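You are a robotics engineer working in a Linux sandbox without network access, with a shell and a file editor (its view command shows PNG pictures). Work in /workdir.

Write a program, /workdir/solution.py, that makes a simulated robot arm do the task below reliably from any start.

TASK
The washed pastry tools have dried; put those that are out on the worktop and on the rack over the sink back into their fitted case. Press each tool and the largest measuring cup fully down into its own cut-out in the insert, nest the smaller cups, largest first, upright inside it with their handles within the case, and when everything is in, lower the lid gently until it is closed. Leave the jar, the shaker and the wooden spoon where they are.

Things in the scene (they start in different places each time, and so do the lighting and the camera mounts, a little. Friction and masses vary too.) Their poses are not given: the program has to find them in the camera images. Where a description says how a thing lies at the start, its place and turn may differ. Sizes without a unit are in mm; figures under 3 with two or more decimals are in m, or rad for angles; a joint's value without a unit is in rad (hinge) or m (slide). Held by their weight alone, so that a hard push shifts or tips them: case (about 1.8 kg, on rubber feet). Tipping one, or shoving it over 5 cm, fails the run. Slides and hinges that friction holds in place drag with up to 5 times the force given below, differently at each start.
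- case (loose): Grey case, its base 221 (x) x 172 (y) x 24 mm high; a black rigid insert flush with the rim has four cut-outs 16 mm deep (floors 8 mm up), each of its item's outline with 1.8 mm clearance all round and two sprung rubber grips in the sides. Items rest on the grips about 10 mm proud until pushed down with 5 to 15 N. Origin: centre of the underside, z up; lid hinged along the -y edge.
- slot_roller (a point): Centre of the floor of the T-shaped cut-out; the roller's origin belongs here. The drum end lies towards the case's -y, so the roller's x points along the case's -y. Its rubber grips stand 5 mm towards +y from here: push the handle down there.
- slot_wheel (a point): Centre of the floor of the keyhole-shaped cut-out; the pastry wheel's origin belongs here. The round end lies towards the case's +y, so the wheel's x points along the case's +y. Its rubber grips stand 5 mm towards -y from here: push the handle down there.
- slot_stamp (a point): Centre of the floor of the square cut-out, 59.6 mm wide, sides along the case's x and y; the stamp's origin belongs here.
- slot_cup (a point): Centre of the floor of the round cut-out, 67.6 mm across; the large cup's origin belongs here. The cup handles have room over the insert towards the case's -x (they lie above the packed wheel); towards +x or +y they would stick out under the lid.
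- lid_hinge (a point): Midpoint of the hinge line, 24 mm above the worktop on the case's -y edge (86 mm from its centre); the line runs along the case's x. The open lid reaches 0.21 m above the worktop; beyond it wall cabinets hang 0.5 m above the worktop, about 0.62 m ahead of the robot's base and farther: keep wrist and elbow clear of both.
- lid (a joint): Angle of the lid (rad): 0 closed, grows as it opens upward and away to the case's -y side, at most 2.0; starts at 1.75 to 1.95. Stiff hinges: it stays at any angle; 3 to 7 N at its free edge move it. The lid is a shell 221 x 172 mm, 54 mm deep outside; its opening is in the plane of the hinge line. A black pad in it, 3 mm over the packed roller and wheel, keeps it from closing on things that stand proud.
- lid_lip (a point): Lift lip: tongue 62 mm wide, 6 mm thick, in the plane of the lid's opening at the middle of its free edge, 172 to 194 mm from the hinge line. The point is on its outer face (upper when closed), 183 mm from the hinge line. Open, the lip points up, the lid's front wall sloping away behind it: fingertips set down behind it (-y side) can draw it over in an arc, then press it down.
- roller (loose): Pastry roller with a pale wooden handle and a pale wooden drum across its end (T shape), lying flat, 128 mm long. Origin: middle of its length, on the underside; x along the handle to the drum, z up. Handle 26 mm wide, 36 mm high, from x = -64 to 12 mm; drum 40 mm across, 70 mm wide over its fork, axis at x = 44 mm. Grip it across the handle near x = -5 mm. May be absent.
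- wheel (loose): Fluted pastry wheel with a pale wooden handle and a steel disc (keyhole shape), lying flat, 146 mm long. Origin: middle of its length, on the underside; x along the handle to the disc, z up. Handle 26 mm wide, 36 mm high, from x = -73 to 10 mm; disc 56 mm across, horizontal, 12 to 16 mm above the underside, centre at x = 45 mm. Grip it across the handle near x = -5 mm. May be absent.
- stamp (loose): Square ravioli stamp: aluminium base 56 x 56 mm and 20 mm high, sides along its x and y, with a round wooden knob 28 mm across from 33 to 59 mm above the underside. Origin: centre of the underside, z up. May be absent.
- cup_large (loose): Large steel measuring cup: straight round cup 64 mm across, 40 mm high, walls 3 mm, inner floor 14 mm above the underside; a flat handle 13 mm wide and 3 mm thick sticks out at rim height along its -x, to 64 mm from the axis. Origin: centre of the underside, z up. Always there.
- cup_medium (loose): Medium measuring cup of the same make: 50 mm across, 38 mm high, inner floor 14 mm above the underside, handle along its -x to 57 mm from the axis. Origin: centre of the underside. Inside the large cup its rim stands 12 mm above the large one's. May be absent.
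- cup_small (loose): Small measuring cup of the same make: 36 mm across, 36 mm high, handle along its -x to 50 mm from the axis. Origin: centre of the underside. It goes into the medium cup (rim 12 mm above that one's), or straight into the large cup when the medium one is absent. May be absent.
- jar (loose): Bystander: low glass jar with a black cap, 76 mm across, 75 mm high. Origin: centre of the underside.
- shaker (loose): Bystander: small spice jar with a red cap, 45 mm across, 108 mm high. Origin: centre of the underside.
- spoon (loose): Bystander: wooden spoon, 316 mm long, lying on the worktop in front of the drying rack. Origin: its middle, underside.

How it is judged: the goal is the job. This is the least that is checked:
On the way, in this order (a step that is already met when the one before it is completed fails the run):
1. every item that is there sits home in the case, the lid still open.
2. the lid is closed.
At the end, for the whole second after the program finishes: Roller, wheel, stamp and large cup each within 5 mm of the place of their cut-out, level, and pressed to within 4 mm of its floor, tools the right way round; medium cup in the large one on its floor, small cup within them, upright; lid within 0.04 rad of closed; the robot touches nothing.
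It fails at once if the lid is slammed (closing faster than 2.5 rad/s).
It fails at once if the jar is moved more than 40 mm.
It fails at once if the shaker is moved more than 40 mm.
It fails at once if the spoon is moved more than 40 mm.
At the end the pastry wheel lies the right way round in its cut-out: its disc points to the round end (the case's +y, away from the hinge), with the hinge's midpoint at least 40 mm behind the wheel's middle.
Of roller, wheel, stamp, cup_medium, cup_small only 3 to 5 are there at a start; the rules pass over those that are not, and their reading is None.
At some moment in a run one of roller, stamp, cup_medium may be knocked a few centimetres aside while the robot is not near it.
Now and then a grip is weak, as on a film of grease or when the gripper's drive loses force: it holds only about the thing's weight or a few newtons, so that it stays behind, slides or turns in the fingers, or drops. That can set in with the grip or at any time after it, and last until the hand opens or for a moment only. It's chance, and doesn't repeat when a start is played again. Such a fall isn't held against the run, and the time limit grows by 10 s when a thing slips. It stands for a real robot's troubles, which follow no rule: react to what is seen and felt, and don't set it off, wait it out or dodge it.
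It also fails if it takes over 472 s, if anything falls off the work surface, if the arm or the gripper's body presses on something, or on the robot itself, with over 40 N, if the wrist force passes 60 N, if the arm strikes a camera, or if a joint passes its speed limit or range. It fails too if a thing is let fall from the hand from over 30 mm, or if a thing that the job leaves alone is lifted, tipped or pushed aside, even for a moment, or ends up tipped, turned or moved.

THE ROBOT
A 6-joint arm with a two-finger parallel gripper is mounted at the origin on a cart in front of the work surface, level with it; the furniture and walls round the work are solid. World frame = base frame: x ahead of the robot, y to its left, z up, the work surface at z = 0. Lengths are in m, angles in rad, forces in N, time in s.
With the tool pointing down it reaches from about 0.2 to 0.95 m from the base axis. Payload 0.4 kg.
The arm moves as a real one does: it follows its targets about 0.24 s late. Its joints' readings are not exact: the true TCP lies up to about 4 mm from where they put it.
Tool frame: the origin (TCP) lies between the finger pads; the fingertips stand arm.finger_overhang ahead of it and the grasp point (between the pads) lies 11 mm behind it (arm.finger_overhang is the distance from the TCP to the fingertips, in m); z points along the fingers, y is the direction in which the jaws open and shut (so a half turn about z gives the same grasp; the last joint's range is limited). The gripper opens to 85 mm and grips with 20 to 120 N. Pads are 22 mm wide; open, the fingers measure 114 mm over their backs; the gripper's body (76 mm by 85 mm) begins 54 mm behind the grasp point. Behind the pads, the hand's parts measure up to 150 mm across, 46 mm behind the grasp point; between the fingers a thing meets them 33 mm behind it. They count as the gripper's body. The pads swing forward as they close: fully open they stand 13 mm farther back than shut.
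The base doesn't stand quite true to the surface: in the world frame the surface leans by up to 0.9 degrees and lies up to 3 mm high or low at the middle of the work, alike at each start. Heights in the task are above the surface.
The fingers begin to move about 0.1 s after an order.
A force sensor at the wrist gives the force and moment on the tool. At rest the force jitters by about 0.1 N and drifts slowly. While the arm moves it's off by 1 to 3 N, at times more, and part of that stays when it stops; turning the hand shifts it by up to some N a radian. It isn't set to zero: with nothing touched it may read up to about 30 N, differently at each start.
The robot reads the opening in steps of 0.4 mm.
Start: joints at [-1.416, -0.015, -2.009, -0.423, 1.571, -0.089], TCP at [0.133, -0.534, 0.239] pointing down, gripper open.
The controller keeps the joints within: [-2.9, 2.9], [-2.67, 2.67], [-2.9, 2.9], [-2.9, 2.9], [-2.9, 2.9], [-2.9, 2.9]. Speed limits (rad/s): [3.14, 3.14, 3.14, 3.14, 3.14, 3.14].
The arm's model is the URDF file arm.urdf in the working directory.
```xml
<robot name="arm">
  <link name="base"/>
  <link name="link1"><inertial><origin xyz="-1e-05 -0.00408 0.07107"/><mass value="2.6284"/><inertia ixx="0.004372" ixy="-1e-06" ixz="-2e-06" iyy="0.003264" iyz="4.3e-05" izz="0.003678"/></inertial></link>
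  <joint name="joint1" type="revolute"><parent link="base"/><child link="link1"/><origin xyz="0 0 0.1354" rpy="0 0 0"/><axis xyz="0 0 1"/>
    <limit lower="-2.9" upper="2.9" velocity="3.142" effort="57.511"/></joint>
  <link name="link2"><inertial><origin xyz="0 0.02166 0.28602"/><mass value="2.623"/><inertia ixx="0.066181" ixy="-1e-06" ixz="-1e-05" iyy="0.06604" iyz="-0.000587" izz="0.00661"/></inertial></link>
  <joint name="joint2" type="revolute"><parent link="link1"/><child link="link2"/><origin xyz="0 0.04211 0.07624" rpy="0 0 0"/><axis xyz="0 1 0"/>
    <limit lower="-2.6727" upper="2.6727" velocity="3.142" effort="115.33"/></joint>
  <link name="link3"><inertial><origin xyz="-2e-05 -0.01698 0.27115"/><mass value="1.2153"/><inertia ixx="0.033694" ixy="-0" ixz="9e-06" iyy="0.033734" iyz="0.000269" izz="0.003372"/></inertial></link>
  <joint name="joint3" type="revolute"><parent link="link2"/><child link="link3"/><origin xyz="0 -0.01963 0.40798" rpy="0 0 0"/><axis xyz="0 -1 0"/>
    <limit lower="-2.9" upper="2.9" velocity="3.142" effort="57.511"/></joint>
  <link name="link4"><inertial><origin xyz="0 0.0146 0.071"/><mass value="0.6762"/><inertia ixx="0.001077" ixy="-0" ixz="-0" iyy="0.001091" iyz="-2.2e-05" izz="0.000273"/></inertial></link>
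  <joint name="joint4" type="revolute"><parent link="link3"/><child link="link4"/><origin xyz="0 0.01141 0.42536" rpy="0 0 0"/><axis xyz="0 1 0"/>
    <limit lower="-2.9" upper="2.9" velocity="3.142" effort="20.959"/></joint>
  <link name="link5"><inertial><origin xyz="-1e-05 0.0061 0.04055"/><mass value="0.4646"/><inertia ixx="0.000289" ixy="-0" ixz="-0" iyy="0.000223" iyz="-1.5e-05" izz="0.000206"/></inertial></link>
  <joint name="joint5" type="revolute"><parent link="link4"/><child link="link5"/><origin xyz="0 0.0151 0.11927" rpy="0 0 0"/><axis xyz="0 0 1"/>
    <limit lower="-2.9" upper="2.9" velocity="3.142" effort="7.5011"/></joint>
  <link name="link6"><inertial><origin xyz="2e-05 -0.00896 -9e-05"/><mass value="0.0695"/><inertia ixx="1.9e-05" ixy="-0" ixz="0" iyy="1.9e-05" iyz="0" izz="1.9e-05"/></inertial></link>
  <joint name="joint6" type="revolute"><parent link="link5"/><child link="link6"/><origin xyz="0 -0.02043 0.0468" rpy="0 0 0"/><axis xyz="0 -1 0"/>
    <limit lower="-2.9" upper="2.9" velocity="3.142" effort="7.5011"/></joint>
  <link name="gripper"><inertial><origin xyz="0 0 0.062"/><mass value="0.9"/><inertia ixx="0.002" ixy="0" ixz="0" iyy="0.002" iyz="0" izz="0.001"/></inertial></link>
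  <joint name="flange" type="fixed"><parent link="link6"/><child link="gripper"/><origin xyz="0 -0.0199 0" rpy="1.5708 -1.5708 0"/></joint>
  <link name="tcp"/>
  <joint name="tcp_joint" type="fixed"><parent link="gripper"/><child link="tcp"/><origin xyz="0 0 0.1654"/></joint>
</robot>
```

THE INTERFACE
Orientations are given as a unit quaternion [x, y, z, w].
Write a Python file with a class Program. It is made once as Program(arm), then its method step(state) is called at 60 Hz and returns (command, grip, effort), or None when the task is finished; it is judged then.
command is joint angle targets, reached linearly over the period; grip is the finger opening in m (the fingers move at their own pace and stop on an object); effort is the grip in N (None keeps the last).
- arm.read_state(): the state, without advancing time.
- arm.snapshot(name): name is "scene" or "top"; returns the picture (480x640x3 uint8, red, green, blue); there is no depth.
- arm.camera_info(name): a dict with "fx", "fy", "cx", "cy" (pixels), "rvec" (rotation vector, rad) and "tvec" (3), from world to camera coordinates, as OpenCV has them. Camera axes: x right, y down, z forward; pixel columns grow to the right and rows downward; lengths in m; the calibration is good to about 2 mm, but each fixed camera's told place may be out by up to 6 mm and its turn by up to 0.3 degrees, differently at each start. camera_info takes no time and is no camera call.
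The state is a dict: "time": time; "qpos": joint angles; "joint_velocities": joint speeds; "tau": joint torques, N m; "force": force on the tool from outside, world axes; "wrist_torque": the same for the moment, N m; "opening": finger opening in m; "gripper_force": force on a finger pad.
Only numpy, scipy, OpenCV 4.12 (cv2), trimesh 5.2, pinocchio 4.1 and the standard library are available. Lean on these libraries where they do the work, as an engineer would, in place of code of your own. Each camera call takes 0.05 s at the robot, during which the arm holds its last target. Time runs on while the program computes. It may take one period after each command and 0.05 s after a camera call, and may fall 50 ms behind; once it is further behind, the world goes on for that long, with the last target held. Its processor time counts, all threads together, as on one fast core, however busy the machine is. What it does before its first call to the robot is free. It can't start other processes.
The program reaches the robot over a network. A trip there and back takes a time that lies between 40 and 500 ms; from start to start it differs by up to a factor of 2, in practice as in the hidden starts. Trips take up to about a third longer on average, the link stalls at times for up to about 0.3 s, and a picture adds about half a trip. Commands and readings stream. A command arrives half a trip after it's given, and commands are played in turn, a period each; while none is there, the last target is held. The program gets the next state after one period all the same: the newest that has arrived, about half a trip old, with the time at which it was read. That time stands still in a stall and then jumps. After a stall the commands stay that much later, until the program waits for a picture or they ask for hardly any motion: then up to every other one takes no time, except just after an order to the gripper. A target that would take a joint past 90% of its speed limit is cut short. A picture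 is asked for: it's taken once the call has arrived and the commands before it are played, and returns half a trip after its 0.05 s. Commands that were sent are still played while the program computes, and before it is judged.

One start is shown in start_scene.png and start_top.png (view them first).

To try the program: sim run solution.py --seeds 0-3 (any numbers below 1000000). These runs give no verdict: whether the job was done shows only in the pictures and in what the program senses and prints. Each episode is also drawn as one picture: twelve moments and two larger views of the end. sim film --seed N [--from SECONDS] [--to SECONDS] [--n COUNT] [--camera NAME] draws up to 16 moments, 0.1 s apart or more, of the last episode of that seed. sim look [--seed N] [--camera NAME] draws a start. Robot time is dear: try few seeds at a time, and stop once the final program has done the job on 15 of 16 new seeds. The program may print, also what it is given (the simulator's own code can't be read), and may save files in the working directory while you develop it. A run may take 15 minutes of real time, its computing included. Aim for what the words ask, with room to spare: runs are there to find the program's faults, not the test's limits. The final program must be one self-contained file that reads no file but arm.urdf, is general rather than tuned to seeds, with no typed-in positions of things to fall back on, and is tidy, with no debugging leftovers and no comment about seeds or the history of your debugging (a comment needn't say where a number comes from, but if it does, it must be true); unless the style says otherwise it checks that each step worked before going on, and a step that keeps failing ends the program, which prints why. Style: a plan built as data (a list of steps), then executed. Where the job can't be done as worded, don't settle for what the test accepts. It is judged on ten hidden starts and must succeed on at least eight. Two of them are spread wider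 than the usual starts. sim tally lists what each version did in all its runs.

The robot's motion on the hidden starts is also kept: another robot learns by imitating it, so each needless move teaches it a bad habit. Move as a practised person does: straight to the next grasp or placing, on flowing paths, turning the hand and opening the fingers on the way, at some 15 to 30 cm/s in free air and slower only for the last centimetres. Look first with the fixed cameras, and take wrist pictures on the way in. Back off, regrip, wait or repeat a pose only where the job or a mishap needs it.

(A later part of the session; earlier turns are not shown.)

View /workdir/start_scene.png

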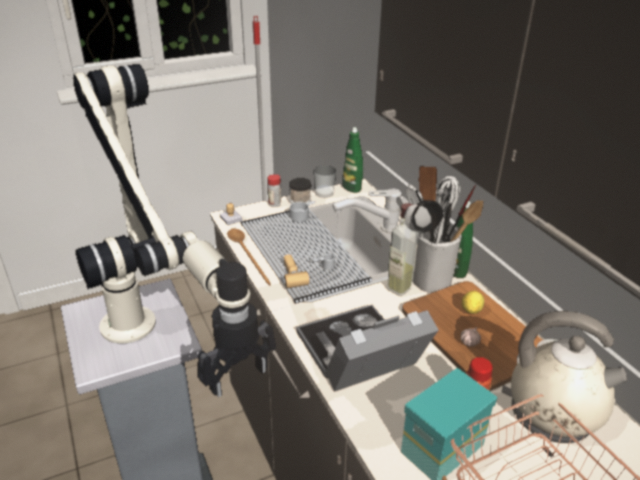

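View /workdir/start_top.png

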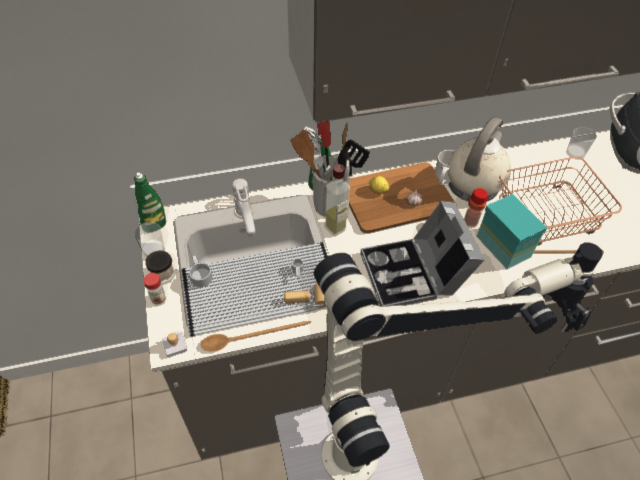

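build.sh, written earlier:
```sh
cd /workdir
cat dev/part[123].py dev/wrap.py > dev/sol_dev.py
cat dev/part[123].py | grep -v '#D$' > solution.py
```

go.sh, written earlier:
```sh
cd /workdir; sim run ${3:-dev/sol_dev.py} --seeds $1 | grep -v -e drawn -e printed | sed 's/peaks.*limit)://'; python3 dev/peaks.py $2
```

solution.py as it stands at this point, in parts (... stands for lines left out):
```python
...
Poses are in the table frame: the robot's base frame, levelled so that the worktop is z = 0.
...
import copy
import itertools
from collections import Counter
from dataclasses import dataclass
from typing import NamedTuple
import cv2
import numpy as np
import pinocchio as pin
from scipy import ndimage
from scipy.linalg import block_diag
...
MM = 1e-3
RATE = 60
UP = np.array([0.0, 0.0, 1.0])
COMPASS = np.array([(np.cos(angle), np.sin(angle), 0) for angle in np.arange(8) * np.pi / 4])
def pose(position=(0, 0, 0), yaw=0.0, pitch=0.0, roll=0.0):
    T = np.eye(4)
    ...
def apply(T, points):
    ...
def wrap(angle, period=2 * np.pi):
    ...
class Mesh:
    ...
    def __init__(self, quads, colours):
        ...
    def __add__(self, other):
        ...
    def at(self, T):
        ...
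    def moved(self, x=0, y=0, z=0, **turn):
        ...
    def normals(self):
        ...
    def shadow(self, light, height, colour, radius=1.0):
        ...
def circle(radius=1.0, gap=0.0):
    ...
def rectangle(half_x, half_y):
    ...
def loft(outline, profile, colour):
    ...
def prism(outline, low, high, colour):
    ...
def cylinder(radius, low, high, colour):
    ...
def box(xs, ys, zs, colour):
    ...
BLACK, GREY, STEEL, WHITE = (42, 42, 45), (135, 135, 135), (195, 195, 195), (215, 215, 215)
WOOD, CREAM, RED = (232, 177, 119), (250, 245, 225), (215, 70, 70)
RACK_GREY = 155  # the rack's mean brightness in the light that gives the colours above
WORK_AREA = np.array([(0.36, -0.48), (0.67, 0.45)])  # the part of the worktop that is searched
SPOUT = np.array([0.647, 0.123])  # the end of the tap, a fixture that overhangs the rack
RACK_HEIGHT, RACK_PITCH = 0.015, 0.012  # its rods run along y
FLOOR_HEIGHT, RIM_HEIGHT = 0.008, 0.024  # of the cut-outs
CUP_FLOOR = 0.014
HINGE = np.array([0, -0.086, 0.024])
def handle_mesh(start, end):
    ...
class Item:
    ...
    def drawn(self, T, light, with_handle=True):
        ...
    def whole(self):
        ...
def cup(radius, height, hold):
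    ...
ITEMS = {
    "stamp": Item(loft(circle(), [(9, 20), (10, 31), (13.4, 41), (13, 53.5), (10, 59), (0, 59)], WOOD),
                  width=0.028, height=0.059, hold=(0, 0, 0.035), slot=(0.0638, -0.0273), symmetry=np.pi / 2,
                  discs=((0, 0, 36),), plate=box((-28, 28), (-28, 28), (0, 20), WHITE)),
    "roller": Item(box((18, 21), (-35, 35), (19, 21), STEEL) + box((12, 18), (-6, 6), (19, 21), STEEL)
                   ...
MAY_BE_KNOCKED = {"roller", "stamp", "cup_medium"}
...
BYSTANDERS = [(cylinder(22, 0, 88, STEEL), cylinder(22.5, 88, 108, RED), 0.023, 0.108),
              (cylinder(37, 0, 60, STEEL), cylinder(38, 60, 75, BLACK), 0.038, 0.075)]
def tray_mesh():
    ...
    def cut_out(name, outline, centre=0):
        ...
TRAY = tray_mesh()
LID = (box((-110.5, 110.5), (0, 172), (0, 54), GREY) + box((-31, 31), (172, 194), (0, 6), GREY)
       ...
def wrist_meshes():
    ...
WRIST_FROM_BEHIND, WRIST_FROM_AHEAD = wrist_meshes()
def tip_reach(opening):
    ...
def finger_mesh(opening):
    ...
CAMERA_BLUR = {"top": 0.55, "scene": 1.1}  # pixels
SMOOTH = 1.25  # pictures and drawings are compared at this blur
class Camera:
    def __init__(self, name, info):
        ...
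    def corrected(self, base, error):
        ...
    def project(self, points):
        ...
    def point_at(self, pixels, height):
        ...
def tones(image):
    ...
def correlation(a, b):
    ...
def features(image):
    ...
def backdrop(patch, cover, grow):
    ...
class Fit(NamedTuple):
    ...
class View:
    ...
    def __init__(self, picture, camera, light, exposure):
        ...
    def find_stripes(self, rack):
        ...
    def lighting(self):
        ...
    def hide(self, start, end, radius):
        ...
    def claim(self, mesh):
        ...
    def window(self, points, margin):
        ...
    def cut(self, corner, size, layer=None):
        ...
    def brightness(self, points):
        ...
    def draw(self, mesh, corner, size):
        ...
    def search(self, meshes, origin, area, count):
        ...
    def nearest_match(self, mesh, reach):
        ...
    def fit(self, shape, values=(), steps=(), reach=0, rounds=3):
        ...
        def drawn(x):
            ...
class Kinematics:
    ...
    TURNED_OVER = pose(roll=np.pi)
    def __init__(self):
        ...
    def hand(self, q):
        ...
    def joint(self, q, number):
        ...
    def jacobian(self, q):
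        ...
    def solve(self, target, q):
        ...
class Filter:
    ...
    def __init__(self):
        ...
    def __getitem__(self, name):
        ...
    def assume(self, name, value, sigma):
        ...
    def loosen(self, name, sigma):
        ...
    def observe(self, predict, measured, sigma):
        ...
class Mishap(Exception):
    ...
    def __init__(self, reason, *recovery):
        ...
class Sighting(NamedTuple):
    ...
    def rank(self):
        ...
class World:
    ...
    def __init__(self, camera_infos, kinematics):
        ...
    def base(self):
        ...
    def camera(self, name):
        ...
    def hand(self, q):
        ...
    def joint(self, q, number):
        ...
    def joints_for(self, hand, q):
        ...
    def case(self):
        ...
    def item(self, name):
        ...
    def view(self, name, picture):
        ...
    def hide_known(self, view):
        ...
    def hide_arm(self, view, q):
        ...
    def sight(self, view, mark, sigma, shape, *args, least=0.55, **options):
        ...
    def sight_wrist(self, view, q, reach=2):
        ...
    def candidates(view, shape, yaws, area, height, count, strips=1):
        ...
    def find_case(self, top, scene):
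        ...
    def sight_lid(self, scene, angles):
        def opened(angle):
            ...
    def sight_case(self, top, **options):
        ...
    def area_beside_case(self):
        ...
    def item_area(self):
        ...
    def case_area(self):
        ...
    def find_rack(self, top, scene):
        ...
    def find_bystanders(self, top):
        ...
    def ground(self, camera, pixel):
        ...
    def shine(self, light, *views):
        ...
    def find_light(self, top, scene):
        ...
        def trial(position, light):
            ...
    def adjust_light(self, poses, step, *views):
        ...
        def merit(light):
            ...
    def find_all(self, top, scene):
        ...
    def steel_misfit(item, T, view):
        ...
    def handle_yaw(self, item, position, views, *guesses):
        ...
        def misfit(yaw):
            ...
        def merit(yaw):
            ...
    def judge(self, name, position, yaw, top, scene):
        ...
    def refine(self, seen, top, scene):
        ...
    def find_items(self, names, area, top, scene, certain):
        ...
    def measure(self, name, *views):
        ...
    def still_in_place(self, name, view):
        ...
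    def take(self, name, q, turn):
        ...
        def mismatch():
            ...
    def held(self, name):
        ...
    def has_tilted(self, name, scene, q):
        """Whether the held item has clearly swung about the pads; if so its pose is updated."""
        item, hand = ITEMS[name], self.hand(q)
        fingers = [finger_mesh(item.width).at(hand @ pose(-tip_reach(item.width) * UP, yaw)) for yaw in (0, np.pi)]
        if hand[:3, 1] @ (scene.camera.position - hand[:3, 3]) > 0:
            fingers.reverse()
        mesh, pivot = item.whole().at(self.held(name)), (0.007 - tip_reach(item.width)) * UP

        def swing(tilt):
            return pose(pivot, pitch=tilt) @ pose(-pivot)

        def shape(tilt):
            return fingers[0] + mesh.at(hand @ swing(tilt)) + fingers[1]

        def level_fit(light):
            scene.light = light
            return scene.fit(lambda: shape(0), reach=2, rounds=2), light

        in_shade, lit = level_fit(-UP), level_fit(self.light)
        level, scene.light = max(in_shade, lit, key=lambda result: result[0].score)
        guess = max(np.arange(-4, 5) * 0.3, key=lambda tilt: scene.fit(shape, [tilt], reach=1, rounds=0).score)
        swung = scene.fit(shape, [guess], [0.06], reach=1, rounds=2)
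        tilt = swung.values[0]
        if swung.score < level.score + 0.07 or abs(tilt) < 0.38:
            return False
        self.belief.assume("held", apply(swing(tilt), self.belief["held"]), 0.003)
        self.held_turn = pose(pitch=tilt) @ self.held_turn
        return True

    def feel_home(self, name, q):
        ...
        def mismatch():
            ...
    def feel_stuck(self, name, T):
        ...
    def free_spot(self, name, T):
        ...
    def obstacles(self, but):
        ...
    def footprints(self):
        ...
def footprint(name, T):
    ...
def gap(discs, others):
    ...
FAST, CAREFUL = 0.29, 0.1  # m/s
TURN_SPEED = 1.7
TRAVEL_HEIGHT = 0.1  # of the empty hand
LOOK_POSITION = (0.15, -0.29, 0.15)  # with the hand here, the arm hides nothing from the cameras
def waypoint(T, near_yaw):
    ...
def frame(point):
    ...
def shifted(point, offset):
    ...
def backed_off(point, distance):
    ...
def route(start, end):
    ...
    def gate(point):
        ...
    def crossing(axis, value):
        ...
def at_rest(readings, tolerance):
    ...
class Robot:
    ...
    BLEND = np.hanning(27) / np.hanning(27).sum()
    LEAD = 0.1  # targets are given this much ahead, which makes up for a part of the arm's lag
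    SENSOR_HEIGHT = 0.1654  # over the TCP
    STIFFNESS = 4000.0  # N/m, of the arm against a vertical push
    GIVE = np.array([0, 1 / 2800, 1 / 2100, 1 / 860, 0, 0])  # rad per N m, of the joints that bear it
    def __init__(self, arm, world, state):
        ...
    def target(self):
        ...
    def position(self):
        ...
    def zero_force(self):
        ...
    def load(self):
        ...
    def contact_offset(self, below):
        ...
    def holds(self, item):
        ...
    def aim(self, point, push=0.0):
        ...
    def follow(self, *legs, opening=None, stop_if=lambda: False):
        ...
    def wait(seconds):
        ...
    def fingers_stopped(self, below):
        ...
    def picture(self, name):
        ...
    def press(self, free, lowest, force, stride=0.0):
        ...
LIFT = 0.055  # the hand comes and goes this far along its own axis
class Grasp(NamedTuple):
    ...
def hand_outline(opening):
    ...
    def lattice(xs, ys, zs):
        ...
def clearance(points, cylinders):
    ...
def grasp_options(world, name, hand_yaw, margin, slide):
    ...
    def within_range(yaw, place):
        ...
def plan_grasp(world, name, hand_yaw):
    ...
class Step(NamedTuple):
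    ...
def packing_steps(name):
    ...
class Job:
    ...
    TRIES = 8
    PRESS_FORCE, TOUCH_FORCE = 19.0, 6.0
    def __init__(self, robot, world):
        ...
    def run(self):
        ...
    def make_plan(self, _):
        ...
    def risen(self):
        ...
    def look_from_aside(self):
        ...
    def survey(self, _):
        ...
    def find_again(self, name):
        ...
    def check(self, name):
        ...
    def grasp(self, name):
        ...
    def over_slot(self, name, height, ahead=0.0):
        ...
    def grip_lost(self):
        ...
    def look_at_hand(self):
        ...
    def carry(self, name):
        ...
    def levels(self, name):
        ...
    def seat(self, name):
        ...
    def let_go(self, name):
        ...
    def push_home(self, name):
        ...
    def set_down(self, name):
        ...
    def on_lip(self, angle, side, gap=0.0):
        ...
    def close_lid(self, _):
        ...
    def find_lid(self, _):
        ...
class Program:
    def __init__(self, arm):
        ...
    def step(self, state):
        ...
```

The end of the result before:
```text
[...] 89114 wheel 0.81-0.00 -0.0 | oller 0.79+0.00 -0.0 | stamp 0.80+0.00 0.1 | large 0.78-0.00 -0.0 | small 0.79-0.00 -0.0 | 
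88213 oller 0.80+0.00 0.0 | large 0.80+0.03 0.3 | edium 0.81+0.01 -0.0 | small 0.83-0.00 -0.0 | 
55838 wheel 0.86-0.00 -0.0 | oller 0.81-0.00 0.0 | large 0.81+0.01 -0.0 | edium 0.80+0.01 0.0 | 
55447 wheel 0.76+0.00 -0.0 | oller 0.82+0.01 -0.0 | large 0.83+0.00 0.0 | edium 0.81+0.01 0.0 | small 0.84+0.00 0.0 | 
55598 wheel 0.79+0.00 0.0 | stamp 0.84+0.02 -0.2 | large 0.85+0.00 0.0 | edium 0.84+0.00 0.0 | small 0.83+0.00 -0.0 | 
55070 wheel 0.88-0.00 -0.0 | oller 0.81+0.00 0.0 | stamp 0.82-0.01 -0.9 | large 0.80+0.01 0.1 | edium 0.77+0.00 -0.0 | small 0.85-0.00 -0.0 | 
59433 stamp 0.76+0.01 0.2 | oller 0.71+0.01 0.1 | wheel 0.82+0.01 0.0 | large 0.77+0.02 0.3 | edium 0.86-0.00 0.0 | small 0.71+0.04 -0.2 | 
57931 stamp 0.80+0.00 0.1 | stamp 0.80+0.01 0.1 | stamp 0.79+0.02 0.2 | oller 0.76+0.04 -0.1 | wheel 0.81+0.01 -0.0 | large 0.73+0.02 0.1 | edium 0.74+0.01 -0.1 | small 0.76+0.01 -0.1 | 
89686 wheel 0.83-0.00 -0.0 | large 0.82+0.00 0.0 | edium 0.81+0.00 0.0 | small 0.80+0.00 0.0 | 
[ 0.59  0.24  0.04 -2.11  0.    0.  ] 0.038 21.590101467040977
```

```bash
cd /workdir && sed -i 's/abs(tilt) < 0.38/abs(tilt) < 0.3/' dev/part2.py; sh dev/build.sh; sim run solution.py --seeds 300-303 | grep -v -e drawn -e printed | sed 's/peaks.*limit)://'
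```

```text
seed 300: ran (77.38 s, 2.4 s of it while the program computed)
   {'wrist_N': 33.47, 'joint_speed': 0.55}
    Packed stamp, roller, cup_large, cup_medium, cup_small; the lid is shut.
seed 301: ran (111.01 s, 4.57 s of it while the program computed)
   {'wrist_N': 26.65, 'joint_speed': 0.55}
    seat cup_small: it was not felt to stop on the floor
    push_home cup_small: it is not in its place
    seat cup_small: caught on the rim, moving over
    seat cup_small: caught on the rim, moving over
    seat cup_small: caught on the rim, moving over
    seat cup_small: caught on the rim, moving over
    seat cup_small: caught on the rim, moving over
    seat cup_small: it does not go in
    find_again cup_small: it is nowhere to be seen standing upright
    push_home cup_small: it is not in its place
    find_again cup_small: it is nowhere to be seen standing upright
    push_home cup_small: it is not in its place
    find_again cup_small: it is nowhere to be seen standing upright
    Giving up after 8 failures with cup_small.
seed 302: ran (89.9 s, 2.51 s of it while the program computed)
   {'wrist_N': 40.98, 'joint_speed': 0.54}
    Packed stamp, roller, wheel, cup_large, cup_medium, cup_small; the lid is shut.
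seed 303: ran (82.09 s, 2.64 s of it while the program computed)
   {'wrist_N': 26.28, 'joint_speed': 0.55}
    seat cup_small: caught on the rim, moving over
    Packed stamp, roller, wheel, cup_large, cup_medium, cup_small; the lid is shut.
4 run
```

```bash
cd /workdir && cp pics/film_*_301.png pics/a.png; sim film --seed 301 --from 44 --to 62 --n 16 --camera scene; python3 -c "
import cv2,numpy as np,glob,os
im=cv2.imread(max(glob.glob('pics/part*'),key=os.path.getmtime))
t=[cv2.resize(im[r*225+80:r*225+180,c*300+90:c*300+210],None,fx=3,fy=3,interpolation=2) for r in range(4) for c in range(4)]
cv2.imwrite('pics/b.png',np.vstack([np.hstack(t[i:i+4]) for i in (0,4,8,12)]))"
```

View /workdir/pics/a.png

View /workdir/pics/b.png

```text
picture: /workdir/pics/part_2_301.png
```

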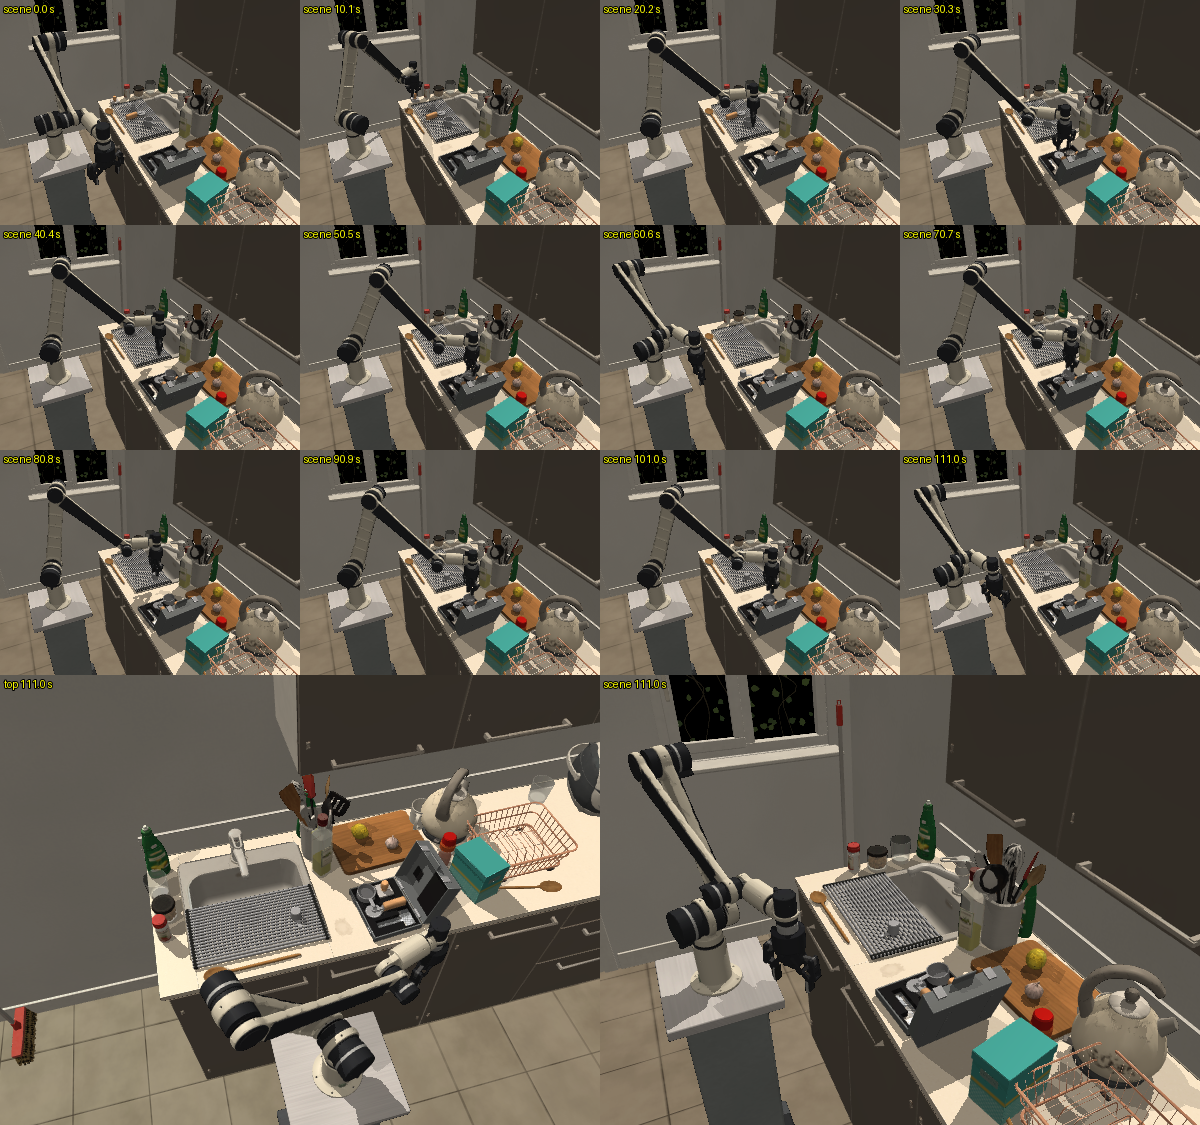

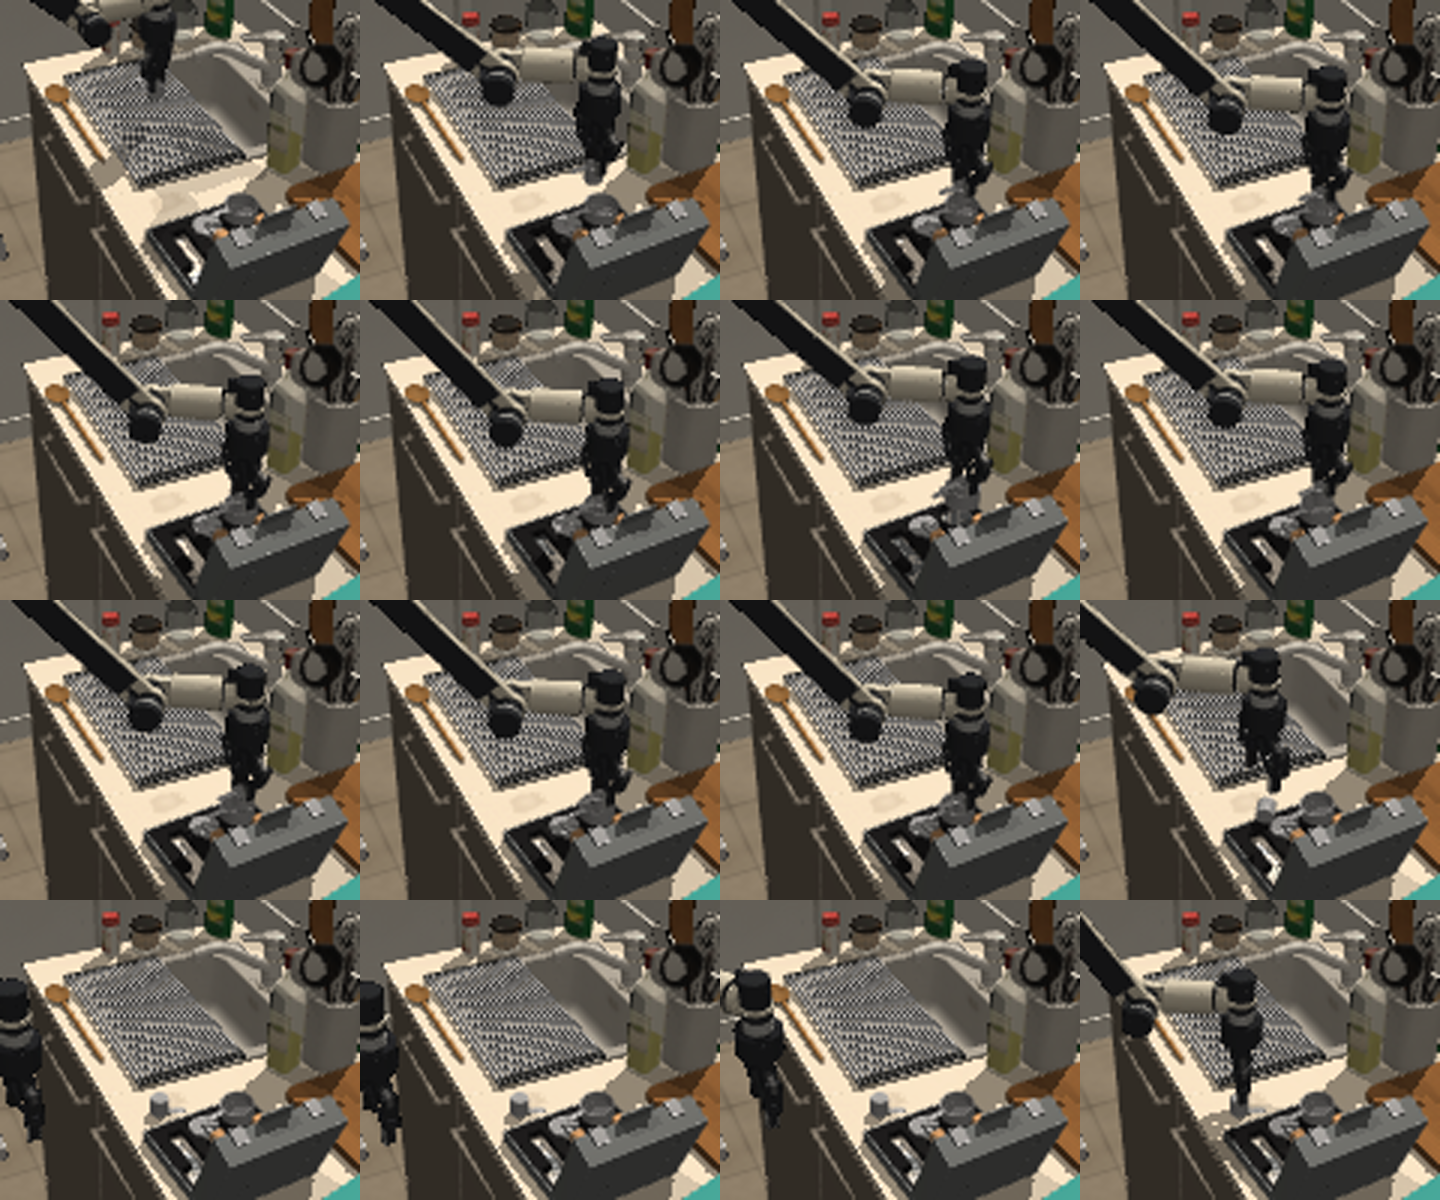

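```bash
cd /workdir && for r in "44.8 47.5" "49.4 50.6" "50.8 52.0"; do set -- $r; sim film --seed 301 --from $1 --to $2 --n 4 --camera scene; done; python3 -c "
import cv2,numpy as np,glob,os
o=[]
for f in sorted(glob.glob('pics/part*'),key=os.path.getmtime)[-3:]:
    im=cv2.imread(f); print(im.shape)
    o.append(np.hstack([cv2.resize(im[r*450+240:r*450+320,c*600+300:c*600+380],None,fx=4.5,fy=4.5,interpolation=2) for r in range(2) for c in range(2)]))
cv2.imwrite('pics/b.png',(np.vstack(o)/255.)**.7*255)"; sh dev/go.sh 301 1;  sh dev/go.sh 303 1
```

View /workdir/pics/b.png

```text
picture: /workdir/pics/part_3_301.png
picture: /workdir/pics/part_4_301.png
picture: /workdir/pics/part_5_301.png
(900, 1200, 3)
(900, 1200, 3)
(900, 1200, 3)
seed 301: ran (67.0 s, 2.54 s of it while the program computed)
   {'wrist_N': 51.03, 'joint_speed': 0.55}
    data/r_17992264234011.pkl
    1.4 case [ 0.499 -0.32   0.   ] 0.056 1.929 [0.651 0.401] [('wheel', 0.94), ('stamp', 0.89), ('cup_small', 0.88), ('cup_large', 0.91), ('roller', 0.39)]
    17.7 pressed stamp -2.23 [-2.903  3.509 19.062] 10.055 [ -8. -12.   0.]
    28.4 pressed wheel -0.3 [-5.693  3.265 19.016] 8.333 [ 7.  9. -0.]
    38.0 pressed cup_large -1.016 [-4.15   3.676 19.158] 8.766 [  7. -17.   0.]
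    48.6 pressed cup_small -1.199 [-0.798  0.253  6.007] 0.029 [-24.  20.   0.]
    53.6 lid 22.244 26.865
    53.7 lid 21.904 38.98
    54.5 MISHAP
    close_lid: the lid was not felt to shut
    64.6 lid -1.851 14.115
    Packed stamp, wheel, cup_large, cup_small; the lid is shut.
1 run
34011 [('seat', 'stamp', 24), ('seat', 'wheel', 26), ('seat', 'large', 29), ('seat', 'small', 12), ('clos', '', 41), ('clos', '', 31)]
seed 303: ran (80.13 s, 3.26 s of it while the program computed)
   {'wrist_N': 28.5, 'joint_speed': 0.55}
    data/r_17992266117309.pkl
    1.4 case [ 0.495 -0.302 -0.   ] -0.2 1.91 [0.25 0.  ] [('roller', 0.87), ('wheel', 0.9), ('cup_large', 0.93), ('stamp', 0.91), ('cup_medium', 0.89), ('cup_small', 0.91)]
    18.3 pressed stamp 0.37 [-1.573  4.603 19.022] 9.54 [-15. -10.   0.]
    28.2 pressed roller -0.446 [-2.623  2.862 19.251] 8.151 [-5. -0.  0.]
    40.0 pressed wheel -0.139 [-4.363  2.463 19.423] 8.897 [ 7. -0.  0.]
    51.8 pressed cup_large -0.674 [-1.567  3.552 19.377] 9.414 [ -4. -23.   0.]
    61.7 pressed cup_medium -0.213 [-2.449  1.292  6.752] 0.514 [-17.  -7.   0.]
    71.6 pressed cup_small 0.307 [-0.893  0.955  6.473] 19.7 [-22. -15.   0.]
    77.8 lid -0.257 14.659
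    Packed stamp, roller, wheel, cup_large, cup_medium, cup_small; the lid is shut.
1 run
17309 [('seat', 'stamp', 22), ('seat', 'oller', 31), ('seat', 'wheel', 24), ('seat', 'large', 21), ('seat', 'edium', 15), ('seat', 'small', 9), ('clos', '', 17)]
[ WARN:0@0.197] global loadsave.cpp:1063 imwrite_ Unsupported depth image for selected encoder is fallbacked to CV_8U.
```

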